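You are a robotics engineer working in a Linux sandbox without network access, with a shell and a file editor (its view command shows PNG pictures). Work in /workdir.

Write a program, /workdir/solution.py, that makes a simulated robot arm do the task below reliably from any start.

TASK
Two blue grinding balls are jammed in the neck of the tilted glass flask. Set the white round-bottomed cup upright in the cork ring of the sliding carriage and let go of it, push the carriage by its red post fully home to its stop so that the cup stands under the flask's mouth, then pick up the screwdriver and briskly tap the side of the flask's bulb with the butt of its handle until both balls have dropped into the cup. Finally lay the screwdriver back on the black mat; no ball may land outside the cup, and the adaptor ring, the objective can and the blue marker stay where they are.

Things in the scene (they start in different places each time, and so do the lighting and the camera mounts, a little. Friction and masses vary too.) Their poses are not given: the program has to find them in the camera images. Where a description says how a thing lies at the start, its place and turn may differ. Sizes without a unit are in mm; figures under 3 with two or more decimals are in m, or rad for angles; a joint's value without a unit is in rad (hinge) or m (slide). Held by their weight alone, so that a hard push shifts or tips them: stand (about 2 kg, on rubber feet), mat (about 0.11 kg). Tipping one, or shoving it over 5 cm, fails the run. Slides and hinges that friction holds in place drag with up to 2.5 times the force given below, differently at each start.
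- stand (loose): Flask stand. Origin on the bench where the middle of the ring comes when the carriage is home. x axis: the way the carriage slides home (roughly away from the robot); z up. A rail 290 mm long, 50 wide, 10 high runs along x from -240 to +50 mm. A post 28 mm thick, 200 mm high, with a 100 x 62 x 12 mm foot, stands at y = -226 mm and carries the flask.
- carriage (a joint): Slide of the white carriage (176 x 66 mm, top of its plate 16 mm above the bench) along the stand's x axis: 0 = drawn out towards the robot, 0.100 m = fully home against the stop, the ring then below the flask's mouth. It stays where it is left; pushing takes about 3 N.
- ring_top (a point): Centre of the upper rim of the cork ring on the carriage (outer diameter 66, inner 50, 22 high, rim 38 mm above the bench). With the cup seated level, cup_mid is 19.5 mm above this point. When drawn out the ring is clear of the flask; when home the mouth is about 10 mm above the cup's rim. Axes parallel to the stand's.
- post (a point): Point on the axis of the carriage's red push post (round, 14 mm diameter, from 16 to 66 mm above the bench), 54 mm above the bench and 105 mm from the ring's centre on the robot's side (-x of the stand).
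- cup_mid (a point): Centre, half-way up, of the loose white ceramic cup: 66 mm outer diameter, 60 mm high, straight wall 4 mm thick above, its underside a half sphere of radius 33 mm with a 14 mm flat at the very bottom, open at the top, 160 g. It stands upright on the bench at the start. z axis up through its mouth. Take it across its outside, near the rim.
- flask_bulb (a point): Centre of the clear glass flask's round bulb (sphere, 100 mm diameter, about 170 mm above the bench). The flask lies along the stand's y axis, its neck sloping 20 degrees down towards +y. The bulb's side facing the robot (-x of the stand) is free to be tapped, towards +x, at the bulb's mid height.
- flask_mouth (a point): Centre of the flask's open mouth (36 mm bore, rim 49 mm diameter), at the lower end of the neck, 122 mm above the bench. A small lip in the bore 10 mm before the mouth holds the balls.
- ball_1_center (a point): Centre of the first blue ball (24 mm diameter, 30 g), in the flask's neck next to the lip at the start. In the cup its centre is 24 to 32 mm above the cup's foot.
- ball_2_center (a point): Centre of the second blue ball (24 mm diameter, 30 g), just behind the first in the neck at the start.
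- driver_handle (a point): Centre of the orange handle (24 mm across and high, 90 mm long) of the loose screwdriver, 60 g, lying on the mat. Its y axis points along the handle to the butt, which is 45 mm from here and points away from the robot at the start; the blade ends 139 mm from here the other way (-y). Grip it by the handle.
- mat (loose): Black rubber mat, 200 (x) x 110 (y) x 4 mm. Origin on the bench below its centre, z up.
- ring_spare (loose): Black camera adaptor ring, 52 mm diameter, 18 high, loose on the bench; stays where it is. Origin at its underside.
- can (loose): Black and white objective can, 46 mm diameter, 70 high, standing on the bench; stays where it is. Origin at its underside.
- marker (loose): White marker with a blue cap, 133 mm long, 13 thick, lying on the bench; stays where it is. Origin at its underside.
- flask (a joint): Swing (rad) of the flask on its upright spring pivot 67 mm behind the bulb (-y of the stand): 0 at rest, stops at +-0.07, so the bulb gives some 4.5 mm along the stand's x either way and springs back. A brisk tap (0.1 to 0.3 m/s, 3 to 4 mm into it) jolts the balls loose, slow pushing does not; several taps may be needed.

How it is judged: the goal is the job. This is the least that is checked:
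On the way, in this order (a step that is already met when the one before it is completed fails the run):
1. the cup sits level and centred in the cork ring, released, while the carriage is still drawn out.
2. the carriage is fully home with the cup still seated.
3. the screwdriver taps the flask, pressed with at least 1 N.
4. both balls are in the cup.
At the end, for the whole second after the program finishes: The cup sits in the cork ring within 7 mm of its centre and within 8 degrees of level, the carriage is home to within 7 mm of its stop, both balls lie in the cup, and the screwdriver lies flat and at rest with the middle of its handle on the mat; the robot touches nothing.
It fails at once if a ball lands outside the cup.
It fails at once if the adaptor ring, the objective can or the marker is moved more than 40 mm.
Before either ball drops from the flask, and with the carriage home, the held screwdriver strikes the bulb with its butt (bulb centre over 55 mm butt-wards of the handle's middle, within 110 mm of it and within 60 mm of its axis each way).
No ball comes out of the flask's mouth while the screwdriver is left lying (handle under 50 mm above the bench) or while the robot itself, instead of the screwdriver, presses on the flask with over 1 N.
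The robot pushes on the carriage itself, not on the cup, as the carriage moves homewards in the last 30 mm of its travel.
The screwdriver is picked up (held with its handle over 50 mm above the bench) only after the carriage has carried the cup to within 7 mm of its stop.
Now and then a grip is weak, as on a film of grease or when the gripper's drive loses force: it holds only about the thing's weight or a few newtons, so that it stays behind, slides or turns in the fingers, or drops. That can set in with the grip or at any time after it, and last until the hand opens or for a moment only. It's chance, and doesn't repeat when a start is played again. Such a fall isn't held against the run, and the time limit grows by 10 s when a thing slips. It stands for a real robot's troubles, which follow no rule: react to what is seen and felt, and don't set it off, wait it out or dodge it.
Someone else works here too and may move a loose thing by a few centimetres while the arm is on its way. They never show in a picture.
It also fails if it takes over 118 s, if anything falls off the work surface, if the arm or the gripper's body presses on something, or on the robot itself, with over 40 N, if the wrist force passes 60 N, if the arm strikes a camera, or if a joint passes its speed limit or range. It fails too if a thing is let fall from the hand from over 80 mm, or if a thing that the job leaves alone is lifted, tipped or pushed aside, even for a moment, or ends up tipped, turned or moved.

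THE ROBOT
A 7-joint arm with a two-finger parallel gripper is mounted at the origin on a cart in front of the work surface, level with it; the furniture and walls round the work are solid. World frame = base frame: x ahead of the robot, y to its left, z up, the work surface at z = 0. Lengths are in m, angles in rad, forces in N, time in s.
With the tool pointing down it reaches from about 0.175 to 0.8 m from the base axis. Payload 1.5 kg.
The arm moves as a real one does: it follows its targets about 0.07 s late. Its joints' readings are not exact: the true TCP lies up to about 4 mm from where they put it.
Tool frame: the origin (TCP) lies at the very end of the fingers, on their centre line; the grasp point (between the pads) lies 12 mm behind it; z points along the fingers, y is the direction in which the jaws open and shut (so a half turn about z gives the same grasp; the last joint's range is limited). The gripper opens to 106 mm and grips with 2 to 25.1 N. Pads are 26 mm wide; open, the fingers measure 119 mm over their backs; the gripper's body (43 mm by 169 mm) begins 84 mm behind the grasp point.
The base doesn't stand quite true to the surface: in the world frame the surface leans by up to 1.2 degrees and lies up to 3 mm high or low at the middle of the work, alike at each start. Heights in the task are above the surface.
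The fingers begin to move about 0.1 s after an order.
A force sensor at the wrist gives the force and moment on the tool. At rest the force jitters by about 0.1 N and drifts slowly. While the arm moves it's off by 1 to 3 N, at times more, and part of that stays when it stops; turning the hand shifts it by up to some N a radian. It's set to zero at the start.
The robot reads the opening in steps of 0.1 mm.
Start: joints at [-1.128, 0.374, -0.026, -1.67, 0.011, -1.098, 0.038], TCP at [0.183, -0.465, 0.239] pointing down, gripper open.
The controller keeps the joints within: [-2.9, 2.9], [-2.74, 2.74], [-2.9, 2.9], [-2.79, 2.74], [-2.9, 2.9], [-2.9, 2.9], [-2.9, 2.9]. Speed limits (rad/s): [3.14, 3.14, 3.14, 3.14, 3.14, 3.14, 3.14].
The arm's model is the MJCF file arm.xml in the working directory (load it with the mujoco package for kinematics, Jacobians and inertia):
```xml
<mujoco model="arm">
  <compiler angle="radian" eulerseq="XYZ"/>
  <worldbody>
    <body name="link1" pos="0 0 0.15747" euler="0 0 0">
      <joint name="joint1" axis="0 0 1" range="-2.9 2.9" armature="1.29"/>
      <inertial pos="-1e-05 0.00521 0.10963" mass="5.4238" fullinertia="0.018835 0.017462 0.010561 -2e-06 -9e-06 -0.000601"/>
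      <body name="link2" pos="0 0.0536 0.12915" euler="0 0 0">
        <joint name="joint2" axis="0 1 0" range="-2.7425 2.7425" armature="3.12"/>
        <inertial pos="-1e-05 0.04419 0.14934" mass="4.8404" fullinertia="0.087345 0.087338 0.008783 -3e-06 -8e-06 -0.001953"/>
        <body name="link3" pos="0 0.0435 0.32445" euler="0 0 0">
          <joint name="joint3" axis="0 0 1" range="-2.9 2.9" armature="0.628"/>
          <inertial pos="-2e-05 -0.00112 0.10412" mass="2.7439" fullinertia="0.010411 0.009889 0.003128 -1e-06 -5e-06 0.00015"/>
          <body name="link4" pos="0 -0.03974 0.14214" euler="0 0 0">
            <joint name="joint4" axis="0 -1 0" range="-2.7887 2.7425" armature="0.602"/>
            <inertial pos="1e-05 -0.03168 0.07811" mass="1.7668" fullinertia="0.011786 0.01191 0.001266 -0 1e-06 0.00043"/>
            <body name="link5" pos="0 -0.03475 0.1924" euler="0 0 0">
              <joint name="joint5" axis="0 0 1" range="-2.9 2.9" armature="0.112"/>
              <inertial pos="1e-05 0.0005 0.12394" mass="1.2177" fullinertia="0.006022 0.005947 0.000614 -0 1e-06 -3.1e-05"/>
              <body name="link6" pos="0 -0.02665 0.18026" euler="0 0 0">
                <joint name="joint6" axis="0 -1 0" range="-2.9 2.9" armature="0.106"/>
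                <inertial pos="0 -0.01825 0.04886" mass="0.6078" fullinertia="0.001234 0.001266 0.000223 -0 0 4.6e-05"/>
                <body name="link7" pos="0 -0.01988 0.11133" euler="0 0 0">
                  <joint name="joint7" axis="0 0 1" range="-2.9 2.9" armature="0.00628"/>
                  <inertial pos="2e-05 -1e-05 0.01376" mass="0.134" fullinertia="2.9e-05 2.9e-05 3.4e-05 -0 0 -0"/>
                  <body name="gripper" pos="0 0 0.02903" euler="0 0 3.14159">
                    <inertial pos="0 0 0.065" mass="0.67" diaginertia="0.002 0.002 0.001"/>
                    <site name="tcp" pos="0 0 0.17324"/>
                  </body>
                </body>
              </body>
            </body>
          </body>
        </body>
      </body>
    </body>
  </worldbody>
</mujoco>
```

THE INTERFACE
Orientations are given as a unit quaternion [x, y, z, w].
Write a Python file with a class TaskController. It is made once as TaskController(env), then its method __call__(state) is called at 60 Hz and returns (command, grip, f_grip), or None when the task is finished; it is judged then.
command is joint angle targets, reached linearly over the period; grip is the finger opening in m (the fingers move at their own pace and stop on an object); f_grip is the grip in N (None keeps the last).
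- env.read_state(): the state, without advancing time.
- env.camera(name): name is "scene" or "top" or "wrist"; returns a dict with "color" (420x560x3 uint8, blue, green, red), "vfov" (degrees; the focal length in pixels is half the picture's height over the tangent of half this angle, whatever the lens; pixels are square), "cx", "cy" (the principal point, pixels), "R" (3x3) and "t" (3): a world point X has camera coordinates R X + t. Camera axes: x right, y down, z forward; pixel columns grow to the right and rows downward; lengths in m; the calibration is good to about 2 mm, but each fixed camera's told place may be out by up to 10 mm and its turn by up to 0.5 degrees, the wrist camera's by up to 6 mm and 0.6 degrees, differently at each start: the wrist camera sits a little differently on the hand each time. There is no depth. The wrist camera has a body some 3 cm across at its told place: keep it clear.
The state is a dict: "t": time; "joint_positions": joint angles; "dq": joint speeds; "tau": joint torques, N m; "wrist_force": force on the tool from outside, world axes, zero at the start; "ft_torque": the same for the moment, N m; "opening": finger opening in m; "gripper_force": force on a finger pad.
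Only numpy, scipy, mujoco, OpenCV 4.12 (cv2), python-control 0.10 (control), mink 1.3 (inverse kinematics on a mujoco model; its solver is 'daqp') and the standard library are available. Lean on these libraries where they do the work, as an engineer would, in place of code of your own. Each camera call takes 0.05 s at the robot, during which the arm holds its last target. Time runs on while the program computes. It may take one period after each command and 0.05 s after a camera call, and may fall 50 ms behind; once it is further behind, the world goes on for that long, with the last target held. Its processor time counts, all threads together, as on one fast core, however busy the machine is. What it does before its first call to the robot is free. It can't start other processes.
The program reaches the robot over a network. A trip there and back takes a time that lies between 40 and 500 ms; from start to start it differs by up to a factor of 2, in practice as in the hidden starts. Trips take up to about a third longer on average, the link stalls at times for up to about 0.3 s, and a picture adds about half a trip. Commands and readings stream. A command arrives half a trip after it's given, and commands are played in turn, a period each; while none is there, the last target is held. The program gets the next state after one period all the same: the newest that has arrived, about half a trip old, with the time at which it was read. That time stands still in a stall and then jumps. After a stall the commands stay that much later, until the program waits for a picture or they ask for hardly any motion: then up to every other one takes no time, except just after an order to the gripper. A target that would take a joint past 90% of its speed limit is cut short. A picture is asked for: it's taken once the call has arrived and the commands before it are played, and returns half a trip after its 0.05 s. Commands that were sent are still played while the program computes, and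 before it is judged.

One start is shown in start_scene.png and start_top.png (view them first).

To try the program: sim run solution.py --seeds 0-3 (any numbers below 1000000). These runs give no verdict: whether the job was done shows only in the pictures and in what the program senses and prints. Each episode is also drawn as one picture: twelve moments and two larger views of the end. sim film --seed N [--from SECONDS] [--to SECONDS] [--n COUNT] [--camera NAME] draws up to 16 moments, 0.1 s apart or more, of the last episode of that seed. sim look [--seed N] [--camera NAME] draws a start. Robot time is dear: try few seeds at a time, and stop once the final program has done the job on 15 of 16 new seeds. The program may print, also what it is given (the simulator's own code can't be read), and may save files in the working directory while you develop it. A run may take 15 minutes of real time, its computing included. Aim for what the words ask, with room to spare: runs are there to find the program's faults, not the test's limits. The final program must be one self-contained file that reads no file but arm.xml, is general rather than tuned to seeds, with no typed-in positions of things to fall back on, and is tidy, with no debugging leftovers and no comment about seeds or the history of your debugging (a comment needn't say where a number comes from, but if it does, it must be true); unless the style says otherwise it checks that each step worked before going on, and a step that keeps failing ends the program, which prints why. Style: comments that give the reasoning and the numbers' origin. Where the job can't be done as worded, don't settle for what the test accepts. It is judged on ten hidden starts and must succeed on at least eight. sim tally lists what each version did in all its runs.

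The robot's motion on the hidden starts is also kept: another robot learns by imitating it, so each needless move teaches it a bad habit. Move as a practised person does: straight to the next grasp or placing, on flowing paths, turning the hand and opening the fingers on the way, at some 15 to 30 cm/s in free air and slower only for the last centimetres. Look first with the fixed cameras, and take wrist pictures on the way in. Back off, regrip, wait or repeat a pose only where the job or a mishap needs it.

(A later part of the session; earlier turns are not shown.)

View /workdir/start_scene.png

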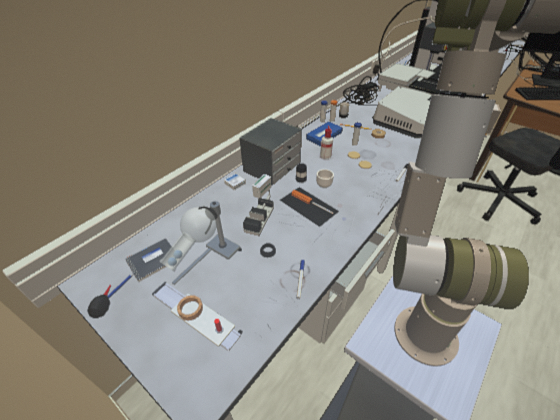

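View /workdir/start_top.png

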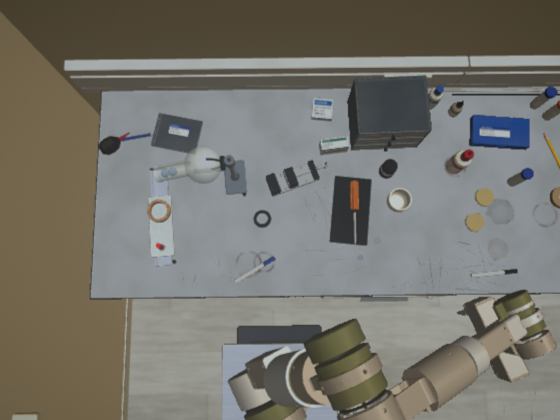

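```bash
cd /workdir; python - <<'E'
s=open('p1.py').read()+open('p2.py').read()
def between(a,b,new):
    global s
    i=s.index(a);j=s.index(b,i);s=s[:i]+new+s[j:]
def rep(a,b):
    global s
    assert a in s,a
    s=s.replace(a,b)
rep("RING_RADIUS, RING_BORE, RING_HEIGHT, RING_TOP = 0.033, 0.025, 0.022, 0.038\n","CUP_RIM = 0.0306        # mean radius of the rim, which shows 16 facets with corners at 31 mm\nRING_RADIUS, RING_BORE = 0.0328, 0.0253     # measured; 33 and 25 mm nominally\nRING_HEIGHT, RING_TOP = 0.022, 0.038\n")
between("FACETED =","POST_RADIUS","")
rep("    rim = FACETED * (CUP_RADIUS + CUP_BORE) / 2\n","")
rep("(rim - x[5]), unit * (rim + x[5])","(CUP_RIM - x[5]), unit * (CUP_RIM + x[5])")
rep("FACETED * ","")
rep("TRAVEL = 0.100\n","TRAVEL = 0.100\nFOOT_BEHIND, FOOT_ASIDE = 0.230, 0.032      # the rail's near rubber foot from home, measured\n")
rep("0.147 ","0.154 ")
rep("MAT_LENGTH,","COLLAR = 0.0065         # measured: this much of the handle, next to the blade, is black\nBUTT_FACE = 0.0095      # measured radius of the flat inside the butt's bevel\nMAT_LENGTH,")
between("def find_post(","def handle_blobs",'''def find_post(view, near):
    """Centre of the post's top in a wrist picture, or None."""
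    # A grey collar covers roughly the lowest 4 mm.
    corners = np.vstack([circle(POST_RADIUS, 24), circle(POST_RADIUS, 24) - (POST_LENGTH - 0.004) * UP])
    for blob in post_blobs(view, near[2]):
        if np.linalg.norm(blob.centre - near) < 0.06:
            x, misfit = view.fit_outline(blob, lambda x: np.r_[x, near[2]] + corners,
                                         blob.centre[:2], [0.05, 0.05])
            if misfit < 3:
                return np.r_[x, near[2]]
    return None


def travel_left(view, ring):
    """How far the carriage has to go, told by the black foot beside the rail, or None."""
    for blob in view.blobs(view.grey < 0.5, ring.at[2] - RING_TOP + 0.004):
        x, y, _ = ring.inverse().point(blob.centre)
        small = 0.007 < blob.width and blob.length < 0.016
        if small and abs(y + FOOT_ASIDE) < 0.006 and -0.005 < FOOT_BEHIND + x < TRAVEL + 0.005:
            return FOOT_BEHIND + x
    return None


''')
between("def find_driver(","def find_bulb",'''def fit_handle(view, blob, frame, pitch, spread):
    """(misfit, pose) of the handle; spread is for its place, yaw and pitch in frame."""
    stations = [(COLLAR - HANDLE_HALF, HANDLE_RADIUS),
                (HANDLE_HALF - HANDLE_RADIUS + BUTT_FACE, HANDLE_RADIUS), (HANDLE_HALF, BUTT_FACE)]
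    corners = np.vstack([np.roll(circle(radius, 24), 1, axis=1) + [x, 0, 0] for x, radius in stations])

    def pose(x):
        return frame * Pose(x[:3], turn(x[3], x[4]))

    # The flutes change the apparent thickness x[5] a little as the handle rolls.
    x, misfit = view.fit_outline(blob, lambda x: pose(x).point(corners * [1, x[5], x[5]]),
                                 [0, 0, 0, 0, pitch, 1], [*spread, 0.01])
    return misfit, pose(x)


def find_lying_driver(view, z):
    """Pose of the handle lying at about height z in a wrist picture, or None."""
    for blob in handle_blobs(view, z):
        frame = Pose(blob.centre, turn(butt_heading(view, blob)))
        misfit, pose = fit_handle(view, blob, frame, 0, [0.05, 0.05, 0.003, 0.5, 0.002])
        if misfit < 1.5 and abs(pose.at[2] - z) < 0.025:
            return pose
    return None


def find_held_driver(view, grasp):
    """Pose of the handle between the pads, where it can only slide and pitch, or None."""
    fits = [fit_handle(view, blob, grasp, pitch, [0.03, 0.002, 0.01, 0.02, 1.0])
            for blob in view.blobs(view.coloured(*ORANGE), grasp.at[2])
            if blob.width > 0.016 and np.linalg.norm(blob.centre - grasp.at) < 0.06
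            for pitch in (0.2, -0.6, -1.2)]       # the blade's weight turns the butt up
    misfit, pose = min(fits, key=lambda fit: fit[0], default=(np.inf, None))
    return pose if misfit < 3 else None


def spot_mat(top):
    """Pose of the mat's upper face, or None."""
    # The screwdriver may cut the black area in two; closing the mask mends that.
    black = cv2.morphologyEx((top.bgr[..., 0] < 0.55).astype(np.uint8), cv2.MORPH_CLOSE, np.ones((4, 4)))
    step = 0.003
    plan = top.plan(black * 255, WORK_LO, WORK_HI, MAT_THICK, step)
    # Opening with a disc of 60 mm drops the smaller black things that may adjoin it.
    plan = cv2.morphologyEx(plan, cv2.MORPH_OPEN, cv2.getStructuringElement(cv2.MORPH_ELLIPSE, (21, 21)))
    for contour in cv2.findContours(plan // 128, cv2.RETR_EXTERNAL, cv2.CHAIN_APPROX_SIMPLE)[0]:
        box = WORK_LO + step * cv2.boxPoints(cv2.minAreaRect(contour))
        short, long = sorted([box[1] - box[0], box[2] - box[1]], key=np.linalg.norm)
        if np.allclose(np.linalg.norm([short, long], axis=1), [MAT_WIDTH, MAT_LENGTH], atol=0.025):
            return Pose(np.r_[box.mean(0), MAT_THICK], turn(wrap(2 * heading(long)) / 2))
    return None


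def find_mat(view, near):
    """Pose of the mat from its far end, which shows beyond the fingers in a wrist picture, or None."""
    x, y = MAT_LENGTH / 2, MAT_WIDTH / 2
    ends = np.array([[[x - 0.05, -y, 0], [x - 0.005, -y, 0]],
                     [[x, 0.005 - y, 0], [x, y - 0.005, 0]],
                     [[x - 0.005, y, 0], [x - 0.05, y, 0]]])
    lines = np.linspace(ends[:, 0], ends[:, 1], 20, axis=1)

    def pose(x):
        return near * Pose(np.r_[x[:2], 0], turn(x[2]))

    # In blue the orange handle is as dark as the mat, so it adds no edges.
    x, share = view.fit_edges(view.bgr[..., 0], lambda x: pose(x).point(lines), [-1] * 3,
                              np.zeros(3), [0.03, 0.03, 0.1], (70, 25, 8, 3))
    return pose(x) if share > 0.7 else None


''')
rep("view.coloured(10, 38, 0.58)","view.coloured(*ORANGE)");rep("view.coloured(12, 48, 0.33)","view.coloured(*CORK)");rep("view.coloured(-15, 12, 0.45)","view.coloured(*RED)")
rep("OPEN, PAD_HALF = 0.106, 0.013\n",'''OPEN, PAD_HALF = 0.106, 0.013

# Hue range and least saturation. Measured hues: post 2, handle 24, cork 29 degrees.
RED, ORANGE, CORK = (-15, 12, 0.45), (10, 38, 0.58), (12, 48, 0.33)

FAST, NEAR, GENTLE, CREEP = 0.27, 0.15, 0.05, 0.012     # speeds, from free air to feeling for a touch
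TURN_RATE = 1.2
GRIP_FORCE = 25.0       # all there is: nothing here is crushed by it
CUP_GRIP = 0.022        # fingertips below the rim, still on the straight wall
CARRY_HEIGHT = 0.125    # of the TCP; the cup's foot then clears the 70 mm can and the post
# The fingertips in the handle's frame: towards the blade, which is nearer the centre
# of mass and leaves the butt well out, and past the axis but clear of the mat.
HANDLE_GRIP = np.array([-0.010, 0.0, -0.006])
# Leaning the hand back this much keeps the camera from sticking out beyond the
# butt, and so away from the flask and from tall things behind the mat.
LEAN = np.radians(12)
TAP_GAP, TAP_DEPTH = 0.020, 0.0035
ATTEMPTS = 4
''')
s+='''
class Mishap(Exception):
    """A step did not work; it may be tried again."""


class Dropped(Mishap):
    """The held thing left the fingers while they were at the given place."""

    def __init__(self, what, place):
        super().__init__(f"the {what} slipped out of the fingers")
        self.place = place


class Arm:
    """Moves and senses the hand. The motions are generators that yield once a period.

    The hand's frame has its origin at the TCP, x towards the camera's side and z
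    back up the fingers, so that it is the world's when the hand points down.
    """
    TOOL = np.diag([1.0, -1.0, -1.0])       # the tool frame's axes in the hand's

    def __init__(self, env):
        self.env = env
        self.model = mujoco.MjModel.from_xml_path("arm.xml")
        self.data = mujoco.MjData(self.model)
        self.joints = mink.Configuration(self.model)
        self.reach = mink.FrameTask("tcp", "site", position_cost=1.0, orientation_cost=0.5)
        # The spare degree of freedom keeps the elbow up: joints 3 and 5 near zero.
        self.posture = mink.PostureTask(self.model, np.array([0, 0, 3e-3, 0, 3e-3, 0, 0]), gain=0.02)
        self.posture.set_target(np.zeros(7))
        self.limits = [mink.ConfigurationLimit(self.model, min_distance_from_limits=0.05)]
        self.opening, self.grip_force = OPEN, GRIP_FORCE
        self.held = None                    # (name, width) while something is carried
        self.recent = deque(maxlen=4)
        self.sense(env.read_state())
        self.joints.update(self.state["joint_positions"])
        self.start = self.hand
        self.target = self.numbers(self.start)
        self.last_step = np.zeros(6)
        self.lag = 0.0                      # from giving a command to reading its effect
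        self.mount_error = Pose(np.zeros(3), np.eye(3))
        self.told_mount = None

    # Sensing

    def sense(self, state):
        self.state = state
        self.recent.append(state["wrist_force"])
        self.force = np.mean(self.recent, axis=0)
        self.data.qpos[:] = state["joint_positions"]
        mujoco.mj_kinematics(self.model, self.data)
        tcp = self.data.site("tcp")
        self.hand = Pose(tcp.xpos.copy(), tcp.xmat.reshape(3, 3) @ self.TOOL)

    def picture(self, name):
        view = View(self.env.camera(name))
        self.recent.clear()
        self.sense(self.env.read_state())
        return view

    def first_look(self):
        """Take the fixed cameras' pictures, time the link and calibrate the wrist camera."""
        views, times = [], []
        for name in ("top", "scene", "wrist"):
            views.append(self.picture(name))
            times.append(self.state["t"])
        # A picture takes 0.05 s and a trip and a half; the arm adds 0.07 s to a trip.
        self.lag = min((np.diff(times).min() - 0.05) / 1.5, 0.6) + 0.07
        self.told_mount = self.hand.inverse() * Pose(views[2].eye, views[2].R.T)
        return views[0], views[1], self.calibrate(views[2], self.hand)

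    def calibrate(self, view, hand):
        """Move the camera on the hand so that the open fingers show where they are."""
        seen = find_fingers(view, hand)
        if seen is not None:
            self.mount_error = self.told_mount.inverse() * seen.inverse() * Pose(view.eye, view.R.T)
        return seen is not None

    def wrist_picture(self):
        """A calibrated wrist picture and the hand's pose at its instant."""
        view = self.picture("wrist")
        told = Pose(view.eye, view.R.T)
        camera = told * self.mount_error
        view.eye, view.R = camera.at, camera.R.T
        return view, told * self.told_mount.inverse()

    def feels(self, direction, force):
        """A test for being pushed along direction with force more than now."""
        before = self.force
        return lambda: (self.force - before) @ direction > force

    # Moving

    @staticmethod
    def numbers(pose):
        return np.r_[pose.at, Rotation.from_matrix(pose.R).as_euler("ZYX")]

    @property
    def aim(self):
        """Where the TCP is being sent."""
        return self.target[:3].copy()

    def step(self, target):
        """Command place, yaw, pitch and roll for one period."""
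        self.last_step, self.target = target - self.target, target
        tool = mink.SO3.from_matrix(turn(*target[3:]) @ self.TOOL)
        self.reach.set_target(mink.SE3.from_rotation_and_translation(tool, target[:3]))
        for _ in range(2):
            speed = mink.solve_ik(self.joints, [self.reach, self.posture], DT, "daqp",
                                  damping=1e-6, limits=self.limits)
            # Twice 1.2 rad/s stays well inside the joints' 3.14.
            self.joints.integrate_inplace(speed / max(1, np.abs(speed).max() / 1.2), DT)
        yield

    def follow(self, targets, until=None):
        """Play targets; return whether until() cut them short. Raises Dropped."""
        for target in targets:
            # The fingers close in when what they held is gone.
            if self.held and self.state["opening"] < self.held[1] - 0.010:
                dropped = Dropped(self.held[0], self.hand.at)
                self.held = None
                yield from self.brake(1.5)
                raise dropped
            if until and until():
                yield from self.brake(3.0)
                return True
            yield from self.step(target)
        return False

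    def brake(self, deceleration):
        step = self.last_step
        periods = int(np.linalg.norm(step[:3]) / DT / deceleration / DT) + 1
        for share in np.linspace(1, 0, periods + 1)[1:]:
            yield from self.step(self.target + share * step)

    def move(self, *legs, until=None, blend=0.45):
        """Flow through legs of (goal, speed). A goal is a Pose, or a point to pass while turning.

        The straight legs are smoothed with a bell of blend seconds. That ramps
        the speed and rounds a right angle by about 12 mm at full speed.
        """
        points, times = [self.aim], [0.0]
        angles, angle_times = [self.target[3:]], [0.0]
        for goal, speed in legs:
            point = goal.at if isinstance(goal, Pose) else goal
            time = times[-1] + max(np.linalg.norm(point - points[-1]) / speed, 1e-3)
            if isinstance(goal, Pose):
                angles.append(self.numbers(goal)[3:])
                time = max(time, angle_times[-1] + np.abs(angles[-1] - angles[-2]).max() / TURN_RATE)
                angle_times.append(time)
            points.append(point)
            times.append(time)
        half = round(blend / DT / 2)
        clock = np.arange(-half, np.ceil(times[-1] / DT) + half) * DT
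        path = np.column_stack([np.interp(clock, times, column) for column in np.transpose(points)]
                               + [np.interp(clock, angle_times, column) for column in np.transpose(angles)])
        bell = np.hanning(2 * half + 1)
        return (yield from self.follow(convolve1d(path, bell / bell.sum(), axis=0, mode="nearest")[2:], until))

    def wait(self, seconds, until=None):
        """Hold still for a time on the robot's clock, which a stalled link does not advance."""
        end = self.state["t"] + seconds
        while self.state["t"] < end and not (until and until()):
            yield from self.follow([self.target])

    def grip(self, name, width):
        """Close on a thing of known width, and go on as soon as it is felt."""
        self.opening, self.grip_force = max(width - 0.025, 0), GRIP_FORCE
        yield from self.wait(self.lag + 0.7, until=lambda: self.state["gripper_force"] > GRIP_FORCE / 2
                             and self.state["opening"] < width + 0.004)
        if abs(self.state["opening"] - width) > 0.005:
            raise Mishap(f"the fingers closed to {1000 * self.state['opening']:.0f} mm, not on the {name}")
        self.held = (name, width)

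    def release(self, opening):
        """Open the fingers: they start after 0.1 s and then cover a measured 0.2 m/s."""
        travel = abs(opening - self.state["opening"])
        self.held, self.opening, self.grip_force = None, opening, GRIP_FORCE
        yield from self.follow([self.target] * round((0.1 + travel / 0.2) / DT))


# ------------------------------------------------------------------------ job

def raised(point, z):
    return np.r_[point[:2], z]


def need(found, what):
    if found is None:
        raise Mishap(f"cannot see {what}")
    return found


class Job:
    """The task's steps and what is known of the scene."""

    def __init__(self, arm):
        self.arm = arm
        self.clutter = []       # per fixed camera: its first view and the mask of what is not bench
        self.calibrated = False
        self.cup = None         # rim centre; None when it must be looked for again
        self.driver = None      # handle pose; likewise
        self.ring = None        # ring's rim, with the stand's axes
        self.home = None        # the same with the carriage at its stop
        self.mat = None
        self.in_hand = None     # the held handle's pose in the hand's frame
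        self.balls = None
        self.tap_extra = 0.0

    def run(self):
        for step in (self.survey, self.seat_cup, self.push_home, self.free_balls, self.put_driver_back):
            for _ in range(ATTEMPTS):
                try:
                    yield from step()
                    break
                except Mishap as mishap:
                    self.say(f"{step.__name__}: {mishap}")
            else:
                self.say(f"giving up: {step.__name__} failed {ATTEMPTS} times")
                return
        self.report()

    def say(self, text):
        print(f"[{self.arm.state['t']:5.1f} s] {text}")

    def survey(self):
        yield
        top, scene, self.calibrated = self.arm.first_look()
        self.cup = need(spot_cup(top), "the cup")
        self.ring = need(spot_carriage(top), "the carriage")
        self.driver = need(spot_driver(top), "the screwdriver")
        self.mat = need(spot_mat(top), "the mat")
        self.set_ring(self.ring, 0.85 * TRAVEL)     # it starts nearly, not quite, drawn out
        self.clutter = [(view, cv2.GaussianBlur((np.abs(view.bgr - 1).max(-1) > 0.3).astype(np.float32),
                                                (0, 0), 2.5)) for view in (top, scene)]

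    # Getting about

    def set_ring(self, ring, to_go):
        self.ring, self.home = ring, Pose(ring.point([to_go, 0, 0]), ring.R)

    @property
    def bulb(self):
        return Pose(self.home.point([0, -BULB_ASIDE, BULB_HEIGHT - RING_TOP]), self.home.R)

    def round_flask(self, start, end):
        """A leg that swings wide of the flask and its post, if the straight way passes too near."""
        a, b = self.home.inverse().point([start, end])
        # Level with the bulb's far side; its radius, the camera's 81 mm reach and a margin.
        aside, clear = -BULB_ASIDE - BULB_RADIUS, -0.145
        if (a[1] - aside) * (b[1] - aside) < 0:
            crossing = a + (b - a) * (aside - a[1]) / (b[1] - a[1])
            if crossing[0] > clear:
                return [(self.home.point([clear, aside, crossing[2]]), FAST)]
        return []

    def crowding(self, hand, opening):
        """How much the camera, the gripper's body and the fingers' backs meet things at a pose."""
        camera = self.arm.told_mount.at
        high = hand.point([camera + [0.015, 0, -0.015], camera + [0.015, 0, 0.015]]
                          + [[x, y, z] for x in (-0.022, 0.022) for y in np.linspace(-0.085, 0.085, 5)
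                             for z in (0.096, 0.14)])
        low = hand.point([[x, side * (opening / 2 + 0.01), 0.01] for x in (-0.013, 0, 0.013) for side in (-1, 1)])
        # A point can only be inside something if neither fixed camera sees bench there.
        filled = np.min([np.nan_to_num(view.sample(mask, view.project(np.vstack([high, low]))))
                         for view, mask in self.clutter], axis=0)
        # Glass hardly shows that way, so bulb and neck are a row of spheres.
        spheres = np.linspace(self.bulb.at, self.home.point([0, 0, 0.122 - RING_TOP]), 6)
        gaps = np.linalg.norm(high[:, None] - spheres, axis=-1) - [BULB_RADIUS, *[0.025] * 5]
        return filled.sum() + 5 * np.sum(gaps < 0.015)

    def search(self, spot, what):
        """Find a lost thing from above, first taking the arm out of the view if need be."""
        arm = self.arm
        found = spot(arm.picture("top"))
        if found is None:
            yield from arm.move((raised(arm.aim, arm.start.at[2]), FAST), (arm.start, FAST))
            found = spot(arm.picture("top"))
        return need(found, what)

    def go_above(self, hover, *first):
        """Travel to a hover pose, rising on the way and passing the flask at a distance."""
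        start = first[-1][0] if first else self.arm.aim
        legs = list(first)
        if start[2] < hover.at[2] - 0.025:
            start = raised(start, hover.at[2] - 0.01)
            legs.append((start, NEAR))
        yield from self.arm.move(*legs, *self.round_flask(start, hover.at), (hover, FAST))

    def reach_down(self, grasp, clearance):
        """Come in over a grasp pose and down to it, unless the fingers land on something."""
        arm = self.arm
        above = Pose(grasp.at + clearance * UP, grasp.R)
        if (yield from arm.move((above, NEAR), (grasp.at + 0.012 * UP, 0.10), (grasp, GENTLE),
                                until=arm.feels(UP, 7), blend=0.35)):
            yield from arm.move((above, NEAR), blend=0.2)
            raise Mishap("the fingers met something on the way down")

    # The cup

    def seat_cup(self):
        try:
            if not self.arm.held:
                yield from self.pick_cup()
            yield from self.place_cup()
        except Dropped as dropped:
            self.cup = raised(dropped.place, CUP_HEIGHT)
            raise

    def pick_cup(self):
        arm = self.arm
        arm.opening, narrowed = OPEN, 0.094
        near, self.cup = self.cup, None
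        if near is None:
            near = yield from self.search(spot_cup, "the cup standing upright")
        # The cup is round, so any yaw will do: the freest, near the one it is set down with.
        yaw = min(self.ring.yaw + np.radians(np.arange(-75, 46, 15)), key=lambda yaw: (
            self.crowding(Pose(near - CUP_GRIP * UP, turn(yaw)), narrowed) + 0.3 * abs(yaw - self.ring.yaw)))
        yield from self.go_above(Pose(near + turn(yaw) @ [-0.015, 0, 0.04], turn(yaw)))
        view, hand = arm.wrist_picture()
        if not self.calibrated and arm.calibrate(view, hand):
            self.calibrated = True
            view, hand = arm.wrist_picture()
        self.cup = need(find_cup(view, near, 0.07), "the cup under the hand").at
        arm.opening = narrowed
        yield from self.reach_down(Pose(self.cup - CUP_GRIP * UP, turn(yaw)), CUP_GRIP + 0.015)
        yield from arm.grip("cup", 2 * CUP_RADIUS)

    def place_cup(self):
        arm = self.arm
        # From 65 mm short of the ring the camera looks straight down on it, past the cup.
        hover = Pose(raised(self.ring.point([-0.065, 0, 0]), CARRY_HEIGHT - 0.005), self.ring.R)
        lifted = raised(arm.aim, CARRY_HEIGHT)
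        yield from arm.move((lifted, 0.2), *self.round_flask(lifted, hover.at), (hover, FAST), blend=0.55)
        view, hand = arm.wrist_picture()
        yield from arm.wait(DT / 2)         # notices a drop during the picture
        ring = find_ring(view, self.ring.at[2])
        if ring is None:
            # It may have been moved towards the robot, behind the cup.
            self.set_ring(Pose(self.ring.point([-0.02, 0, 0]), self.ring.R), 0.85 * TRAVEL)
        self.set_ring(Pose(need(ring, "the cork ring"), self.ring.R), 0.85 * TRAVEL)
        cup = need(find_cup(view, hand.point([0, 0, CUP_GRIP]), 0.016)
                   or find_cup(view, hand.point([0, 0, CUP_GRIP / 3]), 0.016), "the cup in the hand")

        # The fit and the bench's lean explain up to 4 degrees. If the cup has turned
        # further in the fingers the hand makes up for it, as far as the flask leaves room.
        tilt = cup.pitch if abs(cup.pitch) > np.radians(4) else 0.0
        bowl = hand.inverse().point(cup.at - turn(hand.yaw, tilt) @ UP * CUP_WALL)
        R = turn(self.ring.yaw, np.clip(-tilt, -0.4, 0.2))
        seat = ring + (SEATED_RIM - CUP_WALL) * UP - R @ bowl
        bearing, jammed = arm.feels(UP, 1.2), arm.feels(UP, 7)      # the cup weighs 1.6 N
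        yield from arm.move((Pose(seat + 0.030 * UP, R), NEAR), (seat + 0.008 * UP, 0.10),
                            (seat - 0.001 * UP, 0.03), until=jammed, blend=0.35)
        yield from arm.wait(arm.lag, until=bearing)
        yield from arm.move((seat - 0.006 * UP, CREEP), until=bearing, blend=0.1)
        yield from arm.release(0.090)

        self.cup = ring + SEATED_RIM * UP
        view, _ = arm.wrist_picture()
        cup = need(find_cup(view, self.cup, 0.02), "the cup in the ring")
        # The ring holds the round bottom's centre, so a sideways tilt shows as a shifted rim.
        ahead, aside, above = self.ring.R.T @ (cup.at - self.cup)
        tilt = np.degrees(np.hypot(cup.pitch, aside / CUP_WALL))
        if tilt > 5.5 or abs(ahead) > 0.006 or abs(above) > 0.005:
            raise Mishap(f"the cup is not seated (tilt {tilt:.0f} degrees)")
        self.say(f"cup seated, about {tilt:.0f} degrees from level")

    # The carriage

    def push_home(self):
        arm = self.arm
        touching = -POST_BEHIND - POST_RADIUS - PAD_HALF    # TCP from the ring, fingers' edge on the post
        over_post = POST_TOP - RING_TOP + 0.025
        hover = Pose(self.ring.point([touching - 0.018, 0, over_post]), self.ring.R)

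        def shut_when_clear():
            if np.linalg.norm((arm.aim - self.ring.at)[:2]) > CUP_RADIUS + PAD_HALF:
                arm.opening = 0.002

        yield from arm.move((arm.aim + self.ring.R @ [-0.025, 0, hover.at[2] - arm.aim[2]], NEAR),
                            (hover, 0.22), until=shut_when_clear)
        view, _ = arm.wrist_picture()
        expected = self.ring.point([-POST_BEHIND, 0, POST_TOP - RING_TOP])
        post = need(find_post(view, expected), "the red post")
        # Ring and post give the rail's direction, unless the stand has been moved in between.
        R = turn(heading(self.ring.at - post)) if np.linalg.norm(post - expected) < 0.007 else self.ring.R
        ring = Pose(raised(post + R @ [POST_BEHIND, 0, 0], self.ring.at[2]), R)
        to_go, doubt = travel_left(view, ring), 0.004
        if to_go is None:
            to_go, doubt = ring.inverse().point(self.home.at)[0], 0.02
        self.set_ring(ring, to_go)

        # The pads cling to the post. Sloping the push down by more than the bench
        # leans presses the stand on to its feet; lifted, it slid at a measured 8 N.
        def pushed(distance):
            return ring.point([touching + distance, 0, 0.006 - 0.05 * distance])

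        forward = R[:, 0]
        if (yield from arm.move((pushed(-0.014), NEAR), (pushed(0.004), GENTLE),
                                (pushed(to_go - doubt - 0.008), 0.11), (pushed(to_go - doubt), 0.04),
                                (pushed(to_go + doubt + 0.012), CREEP),
                                until=self.stop_test(forward, pushed(to_go - doubt - 0.002)), blend=0.3)):
            short = (pushed(to_go) - arm.hand.at) @ forward
        else:
            short = -np.inf
        reached = Pose(ring.point([ring.inverse().point(arm.hand.at)[0] - touching, 0, 0]), R)
        self.ring = reached
        if abs(short) > doubt + 0.002:
            raise Mishap("the carriage's stop was not felt where it should be")
        self.set_ring(reached, 0)
        self.say(f"carriage home after {1000 * (to_go - short):.0f} mm")

    def stop_test(self, forward, earliest):
        """A test for the carriage's stop: past earliest, the hand stands still while the force climbs."""
        arm = self.arm
        blocked, landed = arm.feels(-forward, 14), arm.feels(UP, 20)    # the drag is 7.5 N at most
        history = deque(maxlen=8)

        def stopped():
            if not history or arm.state["t"] > history[-1][0]:
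                history.append((arm.state["t"], arm.hand.at @ forward, arm.state["gripper_force"]))
            # The pad's own force reading is used because it is far quieter than the wrist's.
            time, advance, rise = np.subtract(history[-1], history[0])
            stalled = advance < 0.25 * CREEP * time and rise > 0.5
            return (stalled and (arm.hand.at - earliest) @ forward > 0) or blocked() or landed()

        return stopped

    # The screwdriver

    def pick_driver(self):
        arm = self.arm
        near, self.driver = self.driver, None
        if near is None:
            near = yield from self.search(spot_driver, "the screwdriver")
        first = []
        if np.linalg.norm(arm.aim - self.home.point([-POST_BEHIND, 0, 0])) < 0.04:
            # Still at the post: come off it before rising, lest the pads drag it.
            first = [(arm.aim + self.home.R @ [-0.016, 0, 0.002], 0.1),
                     (arm.aim + self.home.R @ [-0.025, -0.02, 0.06], 0.2)]
        opening = 0.060
        lean = self.lean_for(near, opening)
        hover = Pose(near.point([-0.02, 0, 0.07]), turn(near.yaw, -lean))
        yield from self.go_above(hover, *first, opening=opening)
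        view, _ = arm.wrist_picture()
        self.driver = need(find_lying_driver(view, near.at[2]), "the screwdriver under the hand")
        self.mat = find_mat(view, self.mat) or self.mat
        if self.on_mat(self.driver):
            self.mat.at[2] = self.driver.at[2] - HANDLE_RADIUS
        grasp = self.driver_grasp(self.driver, self.lean_for(self.driver, opening))
        yield from self.reach_down(grasp, 0.035)
        yield from arm.grip("screwdriver", 2 * HANDLE_RADIUS)
        self.in_hand = grasp.inverse() * self.driver

    @staticmethod
    def driver_grasp(driver, lean):
        # Leaning further dips the pads' corner, so the hand stays that much higher.
        return Pose(driver.point(HANDLE_GRIP) + PAD_HALF * (np.sin(lean) - np.sin(LEAN)) * UP,
                    turn(driver.yaw, -lean))

    def lean_for(self, driver, opening):
        """The usual lean, or more for a screwdriver that has fallen close to the flask."""
        return min((LEAN, 2 * LEAN, 3 * LEAN),
                   key=lambda lean: self.crowding(self.driver_grasp(driver, lean), opening) + 2 * lean / LEAN)

    def on_mat(self, driver):
        inside = np.array([MAT_LENGTH, MAT_WIDTH]) / 2 - HANDLE_RADIUS
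        return np.all(np.abs(self.mat.inverse().point(driver.at)[:2]) < inside)

    def note_drop(self, dropped):
        self.driver = Pose(raised(dropped.place, HANDLE_RADIUS), turn(self.arm.hand.yaw))

    def free_balls(self):
        try:
            if not self.arm.held:
                yield from self.pick_driver()
            yield from self.tap_until_empty()
        except Dropped as dropped:
            self.note_drop(dropped)
            if not (self.balls and self.balls.gone(self.arm.picture("scene"))):
                raise

    def facing_bulb(self, bulb, gap):
        """The hand's pose that puts the butt gap short of the bulb, at its mid height."""
        R = turn(self.home.yaw, np.clip(-self.in_hand.pitch, -3 * LEAN, -LEAN / 2))
        handle = Pose(np.zeros(3), R) * self.in_hand
        # A tilted butt meets the glass at 50 mm along its axis from the centre, near enough.
        touching = bulb - handle.point([HANDLE_HALF + BULB_RADIUS, 0, 0])
        touching[2] = bulb[2] - handle.point([HANDLE_HALF, 0, 0])[2]
        return Pose(touching - gap * self.home.R[:, 0], R)

    def tap_until_empty(self):
        arm = self.arm
        ready = self.facing_bulb(self.bulb.at, TAP_GAP + 0.012)
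        # The last stretch runs along the stand, in front of its tall post.
        side = np.clip(self.bulb.inverse().point(arm.aim)[1], -0.12, 0.05)
        yield from arm.move((raised(arm.aim, max(arm.aim[2], 0.09)), 0.2),
                            (ready.at + self.home.R @ [0, side, -0.01], FAST), (ready, FAST), blend=0.55)
        for taps in range(7):
            view, hand = arm.wrist_picture()
            scene = arm.picture("scene")
            yield from arm.wait(DT / 2)     # notices a drop during the pictures
            handle = find_held_driver(view, Pose(hand.point([0, 0, 0.008]), hand.R))
            if handle:
                self.in_hand = hand.inverse() * handle
            if self.balls and self.balls.gone(scene):
                self.say("the flask's neck is empty")
                return
            butt = self.in_hand.point([HANDLE_HALF, 0, 0])
            if not handle or abs(handle.pitch) > 0.35 or butt[0] < PAD_HALF + 0.02 or taps == 6:
                break
            bulb = need(find_bulb(view, self.bulb), "the bulb")
            self.balls = self.balls or BallWatch(scene, Pose(bulb, self.home.R))
            yield from self.tap(bulb)
        yield from self.lay_driver()
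        raise Mishap("the taps do nothing" if taps == 6 else "the screwdriver shifted in the fingers")

    def tap(self, bulb):
        """One stroke from here into the bulb and back to TAP_GAP short of it."""
        arm = self.arm
        forward = self.home.R[:, 0]
        rest = self.facing_bulb(bulb, TAP_GAP)
        ahead, *off_line = self.home.R.T @ (rest.at - arm.aim)
        if not -0.006 < ahead < 0.022 or np.hypot(*off_line) > 0.008 or abs(rest.pitch - arm.target[4]) > 0.06:
            yield from arm.move((rest, NEAR), blend=0.3)
        start, end = arm.target, arm.numbers(rest)
        # Half a cosine wave each way, timed for 0.17 m/s at the glass. The arm
        # overshoots such a stroke by a measured millimetre.
        deepest = end + np.r_[(TAP_GAP + TAP_DEPTH - 0.001 + self.tap_extra) * forward, 0, 0, 0]
        stroke = []
        for a, b in ((start, deepest), (deepest, end)):
            length = np.linalg.norm((b - a)[:3])
            periods = round(np.pi * np.sqrt(TAP_DEPTH * (length - TAP_DEPTH)) / 0.17 / DT)
            stroke += [a + (b - a) * np.sin(np.pi / 2 * i / periods) ** 2 for i in range(1, periods + 1)]
        yield from arm.follow(stroke)
        # A ball that left while the flask swung from another tap could miss the cup.
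        yield from arm.wait(0.35)
        self.say("tapped")

    def lay_driver(self):
        """Lay the held screwdriver along the middle of the mat, let go and check how it lies."""
        arm = self.arm
        middle = [(BLADE_END - HANDLE_HALF) / 2 - 0.005, 0, HANDLE_RADIUS]
        tip = [-BLADE_END, 0, 0]

        def hand_turn():
            return turn(self.mat.yaw, np.clip(-self.in_hand.pitch, -3 * LEAN, -LEAN))

        hanging = max(0, -(hand_turn() @ self.in_hand.point(tip))[2])
        hover = Pose(self.mat.point(np.add(middle, [-0.03, 0, 0.07 + hanging])), hand_turn())
        legs = []
        if np.linalg.norm(arm.aim - self.bulb.at) < 0.16:
            legs = [(raised(arm.aim + self.home.R @ [-0.012, -0.12, 0], max(arm.aim[2] - 0.01, hover.at[2])), FAST)]
        elif arm.aim[2] < hover.at[2] - 0.02:
            legs = [(raised(arm.aim, hover.at[2]), 0.2)]
        yield from arm.move(*legs, (hover, FAST), blend=0.55)
        view, hand = arm.wrist_picture()
        self.mat = find_mat(view, self.mat) or self.mat
        handle = find_held_driver(view, Pose(hand.point([0, 0, 0.008]), hand.R))
        if handle:
            self.in_hand = hand.inverse() * handle

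        R = hand_turn()
        lying = Pose(self.mat.point(middle), self.mat.R)
        droop = -(Pose(np.zeros(3), R) * self.in_hand).pitch
        grip = self.in_hand.inverse().at
        down = lying.point(grip)
        down[2] = max(down[2], self.mat.at[2] + 0.003)
        if droop > 0.2:
            # The blade hangs: stand its tip on the mat and swing the handle down about
            # the tip, gripping lightly so that it turns between the pads.
            arm.grip_force = 8.0
            arc = [lying.point(tip) + turn(lying.yaw, -angle) @ (grip - tip) - 0.008 * angle / droop * UP
                   for angle in np.linspace(droop, 0, 6)[:-1]]
            legs = [(Pose(arc[0] + 0.02 * UP, R), NEAR), (arc[0], GENTLE)] + [(point, 0.08) for point in arc[1:]]
        else:
            legs = [(Pose(down + 0.035 * UP, R), NEAR), (down + 0.008 * UP, 0.10)]
        bearing = arm.feels(UP, 1.2)
        yield from arm.move(*legs, (down - 0.001 * UP, 0.03), until=arm.feels(UP, 12), blend=0.35)
        yield from arm.wait(arm.lag, until=bearing)
        yield from arm.move((down - 0.005 * UP, CREEP), until=bearing, blend=0.1)
        self.driver = lying
        yield from arm.release(0.050)
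        yield from arm.move((arm.aim + lying.R @ [-0.01, 0, 0.075], NEAR))
        view, _ = arm.wrist_picture()
        self.driver = find_lying_driver(view, lying.at[2])
        self.mat = find_mat(view, self.mat) or self.mat
        if not self.on_mat(need(self.driver, "the screwdriver on the mat")):
            raise Mishap("the screwdriver is off the mat")

    def put_driver_back(self):
        try:
            if not self.arm.held:
                yield from self.pick_driver()
            yield from self.lay_driver()
        except Dropped as dropped:
            self.note_drop(dropped)
            raise
        self.say("screwdriver back on the mat")

    def report(self):
        self.arm.picture("top")


class TaskController:
    def __init__(self, env):
        cv2.setNumThreads(1)    # all threads' time counts, so more would gain nothing
        self.arm = Arm(env)
        self.job = Job(self.arm).run()

    def __call__(self, state):
        self.arm.sense(state)
        try:
            next(self.job)
        except StopIteration:
            return None
        return self.arm.joints.q, self.arm.opening, self.arm.grip_force
'''
rep('''    def go_above(self, hover, *first):
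        """Travel to a hover pose, rising on the way and passing the flask at a distance."""
''','''    def go_above(self, hover, *first, opening):
        """Travel to a hover pose, rising and opening on the way and passing the flask at a distance."""
''')
rep('''        yield from self.arm.move(*legs, *self.round_flask(start, hover.at), (hover, FAST))
''','''        self.arm.open_after(opening, 0.05 if first else 0.0)
        yield from self.arm.move(*legs, *self.round_flask(start, hover.at), (hover, FAST))
''')
rep("        arm.opening, narrowed = OPEN, 0.094\n","        narrowed = 0.094        # 14 mm to spare on each side once the cup has been measured\n")
rep("[-0.015, 0, 0.04], turn(yaw)))","[-0.015, 0, 0.04], turn(yaw)), opening=OPEN)")
between("\n        def shut_when_clear","        yield from arm.move((arm.aim + self.ring.R","        arm.open_after(0.002, CUP_RADIUS + PAD_HALF + 0.01)     # shut once clear of the cup\n")
rep(", until=shut_when_clear","")
rep("        self.recent = deque","        self.pending = None                 # (opening, place, distance), see open_after\n        self.recent = deque")
rep("        tool = mink.SO3","        if self.pending and np.linalg.norm(self.aim - self.pending[1]) >= self.pending[2]:\n            self.opening, self.pending = self.pending[0], None\n        tool = mink.SO3")
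rep("    def grip(self",'''    def open_after(self, opening, distance):
        """Set the fingers on the way, once the hand has gone distance from here."""
        self.pending = (opening, self.aim, distance)

    def grip(self''')
rep("        return Pose(x[:3], turn(0, x[3], x[4]))","        return Pose(x[:3], turn(heading(-view.R[1]), x[3], x[4]))")
rep('"""Pose of the cup\'s rim in a wrist picture, or None."""','"""Pose of the cup\'s rim, headed like the hand, in a wrist picture, or None."""')
rep("# ------------------------------------------------------------------------ arm",'''class BallWatch:
    """Tells from the scene camera whether any ball is still in the flask's neck."""

    def __init__(self, scene, bulb):
        # The balls lie some 105 mm down the neck; the window allows for the camera's error.
        centre = scene.project(bulb.point([0, 0.110, -0.040]))
        col, row = np.round(centre).astype(int)
        self.window = np.s_[row - 22:row + 23, col - 22:col + 23]
        blue = self.blueness(scene)
        self.level = 0.55 * blue.max()
        self.spot = blue > self.level

    def blueness(self, scene):
        b, g, r = cv2.split(cv2.GaussianBlur(scene.bgr[self.window], (0, 0), 1))
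        return (b - r) / (b + r + 0.1)

    def gone(self, scene):
        return np.mean(self.blueness(scene)[self.spot] > self.level) < 0.15


# ------------------------------------------------------------------------ arm''')
open('solution.py','w').write(s)
E
cat > devtail.py <<'E'

import pickle,os,traceback,time as _t
np.set_printoptions(precision=1,suppress=True,linewidth=170)
def _wrap(n):
    f=globals()[n]
    def g(*a,**k):
        r=f(*a,**k)
        o=r
        if isinstance(r,Pose): o='%s %s'%(r.at*1e3,Rotation.from_matrix(r.R).as_euler('ZYX',degrees=True))
        elif r is not None: o=np.round(r*1e3,1)
        if n=='find_bulb' and r is not None: o='%s rel %s'%(o,a[1].inverse().point(r)*1e3)
        if n=='find_held_driver' and r is not None: o='%s rel %s'%(o,a[1].inverse().point(r.at)*1e3)
        if VERB or r is None: print('     ',n,o)
        return r
    globals()[n]=g
for n in [n for n in globals() if n.startswith(('find_','spot_','travel_left'))]: _wrap(n)
_TC=TaskController
class _Env:
    def __init__(s,e): s.e=e;s.pics=[]
    def read_state(s): return s.e.read_state()
    def camera(s,n):
        c=s.e.camera(n);s.pics.append((n,n,c,s.e.read_state()));return c
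class TaskController(_TC):
    def __init__(s,env): s.E=_Env(env);s.log=[];s.mem={};super().__init__(s.E)
    def __call__(s,st):
        try: r=super().__call__(st)
        except Exception: print(traceback.format_exc());r=None
        if r is None:
            f='d/r_%d_%d.pkl'%(os.getpid(),_t.time()%1000);pickle.dump((s.log,s.E.pics),open(f,'wb'));print(f)
        else:
            r=inject(s,st,r);s.log.append(('',st,r[0].copy(),s.arm.aim,r[1]))
        return r
def inject(s,st,r): return r
VERB=1
E
cat solution.py devtail.py > dev.py; sim run dev.py --seeds 1-3
```

```text
seed 1: ran (95.19 s, 0.34 s of it while the program computed)
  peaks (forces smoothed over 0.04 s; joint_speed as a share of its limit): {'wrist_N': 14.24, 'joint_speed': 0.34}
  printed:
          find_fingers [ 186.4 -460.8  234.5] [-68.3   0.4   0.3]
          spot_cup [ 590.  -382.3   60. ]
          spot_carriage [528.8 317.6  38. ] [16.  0.  0.]
          spot_driver [ 505.  -236.2   16. ] [-6.7  0.   0. ]
          spot_mat [ 455.9 -242.7    4. ] [-6.3  0.   0. ]
          find_cup [ 599.  -400.8   58.4] [-29.1   2.5  -0.3]
          find_ring [540.3 305.   28.9]
          find_cup [466.  299.8 143.9] [15.8  1.2  0.3]
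          find_cup [540.5 305.5  77.2] [15.7  1.6  0.5]
    [ 11.2 s] cup seated, about 2 degrees from level
          find_post [439.2 276.7  56.9]
          travel_left 82.1
    [ 15.5 s] carriage home after 86 mm
          find_lying_driver [ 508.8 -252.4   17.8] [-7.3 -0.   0. ]
          find_mat [ 466.  -257.3    4. ] [-6.6  0.   0. ]
          find_held_driver [540.5 145.2 164.1] [ 14.4 -10.1   0.3] rel [10.8 -0.2 -1.6]
          find_bulb [666.2 182.3 160.9] rel [2.6 1.8 0. ]
    [ 24.4 s] tapped
          find_held_driver [555.1 153.5 158. ] [14.3 -4.1  0.2] rel [10.8 -0.3 -1.4]
          find_bulb [666.  182.5 160.9] rel [2.4 2.1 0. ]
    [ 25.7 s] tapped
          find_held_driver [554.8 153.5 157.4] [14.3 -3.5  0.1] rel [10.8 -0.2 -1.7]
          find_bulb [665.8 182.5 160.9] rel [2.2 2.1 0. ]
    [ 27.0 s] tapped
          find_held_driver [555.  153.5 158.2] [14.3 -3.6  0.1] rel [10.8 -0.2 -1.8]
          find_bulb [666.  182.4 160.9] rel [2.4 2.  0. ]
    [ 28.4 s] tapped
          find_held_driver [555.2 153.4 158.5] [14.3 -4.   0.1] rel [10.8 -0.3 -1.6]
          find_bulb [666.  182.5 160.9] rel [2.4 2.1 0. ]
    [ 29.7 s] tapped
          find_held_driver [555.1 153.4 157.4] [14.4 -3.5  0.1] rel [10.7 -0.2 -2. ]
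          find_bulb [665.8 182.4 160.9] rel [2.2 2.1 0. ]
    [ 31.1 s] tapped
          find_held_driver [554.7 153.3 158.8] [14.3 -3.8  0.1] rel [10.8 -0.2 -1.5]
          find_mat None
          find_held_driver [ 486.6 -260.7  111.1] [-8.  -8.1  0.2] rel [11.2 -0.1 -2.1]
          find_lying_driver [ 508.  -263.1   18.2] [-6.7 -0.  -0. ]
          find_mat None
    [ 37.1 s] free_balls: the taps do nothing
          find_lying_driver [ 508.  -263.1   17.7] [-6.8 -0.   0. ]
          find_mat None
          find_held_driver [540.6 145.2 163.8] [14.5 -8.7  0.3] rel [10.8 -0.2 -2. ]
          find_bulb [666.3 182.4 160.9] rel [2.6 1.9 0. ]
    [ 43.6 s] tapped
          find_held_driver [555.  153.1 160.1] [14.3 -4.8  0.2] rel [10.9 -0.3 -0.7]
          find_bulb [665.8 182.4 160.9] rel [2.2 2.  0. ]
    [ 45.0 s] tapped
          find_held_driver [554.8 153.6 156.8] [14.3 -4.2  0.1] rel [10.9 -0.2 -1.1]
          find_bulb [665.8 182.5 160.9] rel [2.2 2.1 0. ]
    [ 46.3 s] tapped
          find_held_driver [555.1 153.5 157.5] [14.5 -3.8  0.1] rel [10.8 -0.3 -1.2]
          find_bulb [666.  182.5 160.9] rel [2.4 2.1 0. ]
    [ 47.6 s] tapped
          find_held_driver [555.  153.2 157.6] [14.6 -3.   0.1] rel [10.8 -0.2 -1.7]
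          find_bulb [665.8 182.4 160.9] rel [2.2 2.1 0. ]
    [ 49.0 s] tapped
          find_held_driver [560.2 154.8 154. ] [-163.9   -9.7 -180. ] rel [16.   0.2 -6.9]
          find_mat None
          find_held_driver [ 486.8 -260.5  100.7] [-8.  -7.9  0.2] rel [11.2 -0.1 -2.1]
          find_lying_driver [ 508.1 -263.2   17.8] [-6.5 -0.   0. ]
          find_mat None
    [ 55.0 s] free_balls: the screwdriver shifted in the fingers
          find_lying_driver [ 508.1 -263.2   17.6] [-6.5 -0.  -0. ]
          find_mat None
          find_held_driver [540.6 145.1 164.4] [14.4 -9.8  0.3] rel [10.8 -0.3 -1.4]
          find_bulb [666.3 182.4 160.9] rel [2.6 1.9 0. ]
    [ 61.6 s] tapped
          find_held_driver [555.2 153.6 157.5] [14.5 -2.8  0.1] rel [10.7 -0.2 -1.9]
          find_bulb [665.9 182.5 160.9] rel [2.3 2.1 0. ]
    [ 62.9 s] tapped
          find_held_driver [554.7 153.1 159.3] [14.4 -3.5  0.1] rel [10.8 -0.2 -1.4]
          find_bulb [665.8 182.4 160.9] rel [2.2 2.1 0. ]
    [ 64.3 s] tapped
          find_held_driver [554.8 153.1 157.9] [14.5 -2.8  0.1] rel [10.8 -0.2 -1.8]
          find_bulb [666.1 182.5 160.9] rel [2.5 2.1 0. ]
    [ 65.6 s] tapped
          find_held_driver [554.9 153.  159.2] [14.4 -3.6  0.1] rel [10.8 -0.2 -1.5]
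          find_bulb [665.8 182.4 160.9] rel [2.2 2.  0. ]
    [ 66.9 s] tapped
          find_held_driver [554.9 153.  157.9] [14.4 -3.2  0.1] rel [10.7 -0.2 -1.8]
          find_bulb [665.8 182.4 160.9] rel [2.2 2.  0. ]
    [ 68.3 s] tapped
          find_held_driver [554.7 153.  159. ] [14.3 -3.9  0.1] rel [10.8 -0.3 -1.3]
          find_mat None
          find_held_driver [ 486.6 -260.8  111.3] [-7.9 -7.9  0.2] rel [11.3 -0.1 -1.7]
          find_lying_driver [ 508.1 -263.1   17.7] [-6.6 -0.   0. ]
          find_mat None
    [ 74.3 s] free_balls: the taps do nothing
          find_lying_driver [ 508.1 -263.2   17.9] [-6.6 -0.   0. ]
          find_mat None
          find_held_driver [540.5 145.  164.4] [ 14.3 -10.2   0.3] rel [10.8 -0.3 -1.3]
          find_bulb [666.3 182.4 160.9] rel [2.7 1.9 0. ]
    [ 80.8 s] tapped
          find_held_driver [555.3 153.8 157.1] [14.4 -3.4  0.1] rel [10.7 -0.2 -1.9]
          find_bulb [666.1 182.5 160.9] rel [2.5 2.1 0. ]
    [ 82.2 s] tapped
          find_held_driver [554.9 153.3 158.5] [14.4 -3.7  0.1] rel [10.7 -0.2 -1.7]
          find_bulb [665.8 182.5 160.9] rel [2.2 2.1 0. ]
    [ 83.5 s] tapped
          find_held_driver [554.9 153.3 158.1] [14.4 -3.5  0.1] rel [10.7 -0.2 -1.8]
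          find_bulb [665.8 182.4 160.9] rel [2.2 2.1 0. ]
    [ 84.9 s] tapped
          find_held_driver [554.7 153.2 158.7] [14.3 -4.2  0.1] rel [10.8 -0.3 -1.4]
          find_bulb [665.9 182.5 160.9] rel [2.3 2.1 0. ]
    [ 86.2 s] tapped
          find_held_driver [554.8 153.3 157.5] [14.3 -3.6  0.1] rel [10.7 -0.2 -1.6]
          find_bulb [665.9 182.5 160.9] rel [2.3 2.1 0. ]
    [ 87.6 s] tapped
          find_held_driver [554.7 153.3 158.1] [14.3 -3.7  0.1] rel [10.7 -0.2 -1.6]
          find_mat None
          find_held_driver [ 486.6 -260.7  111. ] [-8.  -7.7  0.2] rel [11.1 -0.1 -2.3]
          find_lying_driver [ 508.  -263.2   17.8] [-6.6 -0.   0. ]
          find_mat None
    [ 93.6 s] free_balls: the taps do nothing
    [ 93.6 s] giving up: free_balls failed 4 times
    d/r_1462_481.pkl
seed 2: ran (64.44 s, 0.17 s of it while the program computed)
  peaks (forces smoothed over 0.04 s; joint_speed as a share of its limit): {'wrist_N': 24.71, 'joint_speed': 0.27}; upsets: ['cup was moved 19 mm at 2.2 s']
  printed:
          find_fingers [ 181.  -460.7  232.6] [-68.7   0.4  -0.1]
          spot_cup [ 486.  -346.3   60. ]
          spot_carriage [528.9 377.3  38. ] [-0.4  0.   0. ]
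          spot_driver [ 532.6 -157.    16. ] [7.3 0.  0. ]
          spot_mat [ 487.1 -159.4    4. ] [-3.2  0.   0. ]
          find_cup [ 493.2 -358.4   60.5] [ 0.1  1.1 -0.3]
          find_ring [522.9 372.7  28.6]
          find_cup [462.4 378.3 141.9] [-0.   1.3 -0.1]
          find_cup [523.9 373.6  78. ] [-0.2  0.9 -0.4]
    [ 10.6 s] cup seated, about 2 degrees from level
          find_post [418.  375.5  56.6]
          travel_left 86.3
    [ 14.7 s] carriage home after 89 mm
          find_lying_driver [ 521.3 -162.    17.1] [ 6.5 -0.   0. ]
          find_mat None
          find_held_driver [485.2 219.7 158.9] [178.9  -5.2 180. ] rel [15.6  0.1 -7.8]
          find_mat None
          find_held_driver [ 507.8 -161.4  102.3] [-3.8 -3.5  0. ] rel [10.7  0.1 -4.3]
          find_lying_driver [ 529.2 -162.1   17. ] [-3.2 -0.  -0. ]
          find_mat None
    [ 28.3 s] free_balls: the screwdriver shifted in the fingers
          find_lying_driver [ 529.3 -162.    16.8] [-3.4 -0.   0. ]
          find_mat None
          find_held_driver [485.5 218.9 158.1] [ 178.9   -5.  -179.9] rel [15.4  0.2 -8.2]
          find_mat None
          find_held_driver [ 508.7 -160.1  102.1] [-3.5 -4.1  0.1] rel [10.7  0.1 -4.1]
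          find_lying_driver [ 529.3 -162.    16.9] [-3.2 -0.   0. ]
          find_mat None
    [ 39.1 s] free_balls: the screwdriver shifted in the fingers
          find_lying_driver [ 529.4 -162.1   17. ] [-3. -0.  0.]
          find_mat None
          find_held_driver [479.3 219.4 160.5] [-1.9 -4.6  0.1] rel [10.1  0.  -4.8]
          find_bulb [610.4 218.6 160.6] rel [2.5 2.3 0. ]
    [ 45.6 s] tapped
          find_held_driver [501.2 221.7 158.3] [ 178.8   -9.6 -179.9] rel [15.4  0.1 -8. ]
          find_mat None
          find_held_driver [ 507.7 -161.3  102.3] [-3.7 -4.3  0.1] rel [10.6  0.1 -4.3]
          find_lying_driver [ 529.4 -162.    17. ] [-3.2 -0.  -0. ]
          find_mat None
    [ 51.9 s] free_balls: the screwdriver shifted in the fingers
          find_lying_driver [ 529.5 -162.    17.1] [-3.2 -0.  -0. ]
          find_mat None
          find_held_driver [485.3 219.2 158.2] [ 178.8   -5.6 -180. ] rel [15.4  0.1 -8.2]
          find_mat None
          find_held_driver [ 508.  -161.   103.2] [-3.6 -3.5  0. ] rel [10.5  0.1 -4.7]
          find_lying_driver [ 529.6 -162.2   16.9] [-3.1 -0.  -0. ]
          find_mat None
    [ 63.0 s] free_balls: the screwdriver shifted in the fingers
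    [ 63.0 s] giving up: free_balls failed 4 times
    d/r_1463_396.pkl
seed 3: ran (64.38 s, 0.36 s of it while the program computed)
  peaks (forces smoothed over 0.04 s; joint_speed as a share of its limit): {'wrist_N': 16.36, 'joint_speed': 0.31}; upsets: ['cup was moved 25 mm at 1.9 s']
  printed:
          find_fingers [ 183.5 -464.8  236.1] [-68.4   0.5   0.5]
          spot_cup [ 528. -454.   60.]
          spot_carriage [491.4 326.   38. ] [8.4 0.  0. ]
          spot_driver [ 612.9 -275.    16. ] [0.7 0.  0. ]
          spot_mat [ 561.6 -257.1    4. ] [5.2 0.  0. ]
          find_cup [ 512.7 -423.4   59.4] [38.4  2.2  0.7]
          find_ring [495.1 335.5  29. ]
          find_cup [427.6 316.2 144. ] [8.3 2.1 0.3]
          find_cup [495.8 335.9  77. ] [8.3 3.1 0.4]
    [ 11.3 s] cup seated, about 3 degrees from level
          find_post [391.3 320.2  57. ]
          travel_left 89.2
    [ 15.9 s] carriage home after 93 mm
          find_lying_driver [ 608.1 -268.3   17. ] [-0.3 -0.  -0. ]
          find_mat None
          find_held_driver [488.6 179.  161. ] [-171.2   -3.8 -180. ] rel [15.8  0.  -7.1]
          find_mat None
          find_held_driver [ 582.4 -255.1   97.5] [ 4.9 -3.4  0.1] rel [10.8 -0.  -4.1]
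          find_lying_driver [ 603.6 -253.8   17. ] [ 5.3 -0.   0. ]
          find_mat None
    [ 29.9 s] free_balls: the screwdriver shifted in the fingers
          find_lying_driver [ 603.5 -253.7   17. ] [ 5.1 -0.   0. ]
          find_mat None
          find_held_driver [488.7 178.9 161. ] [-171.2   -4.5 -180. ] rel [16.   0.1 -7.2]
          find_mat None
          find_held_driver [ 582.6 -255.    99.3] [ 4.9 -3.7  0.1] rel [10.9 -0.  -4.1]
          find_lying_driver [ 603.6 -253.7   17.1] [ 5.4 -0.   0. ]
          find_mat None
    [ 40.9 s] free_balls: the screwdriver shifted in the fingers
          find_lying_driver [ 603.6 -253.8   17.1] [ 5.3 -0.  -0. ]
          find_mat None
          find_held_driver [488.6 178.9 160.7] [-171.2   -3.8 -180. ] rel [15.8  0.1 -7.4]
          find_mat None
          find_held_driver [ 582.7 -254.9   97.9] [ 4.9 -3.3  0.1] rel [10.8  0.  -4.3]
          find_lying_driver [ 603.6 -253.8   16.7] [ 5.2 -0.  -0. ]
          find_mat None
    [ 51.9 s] free_balls: the screwdriver shifted in the fingers
          find_lying_driver [ 603.5 -253.8   17.1] [ 5.2 -0.   0. ]
          find_mat None
          find_held_driver [488.6 178.9 160.7] [-171.2   -3.8 -180. ] rel [15.8  0.1 -7.4]
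          find_mat None
          find_held_driver [ 582.4 -255.2   97.7] [ 4.9 -3.2  0.1] rel [10.9  0.  -4.2]
          find_lying_driver [ 603.6 -253.8   17.2] [ 5.2 -0.   0. ]
          find_mat None
    [ 62.9 s] free_balls: the screwdriver shifted in the fingers
    [ 62.9 s] giving up: free_balls failed 4 times
    d/r_1464_389.pkl
seed 1 drawn, picture: /workdir/pics/film_15_1.png
seed 2 drawn, picture: /workdir/pics/film_15_2.png
seed 3 drawn, picture: /workdir/pics/film_15_3.png
3 run
```

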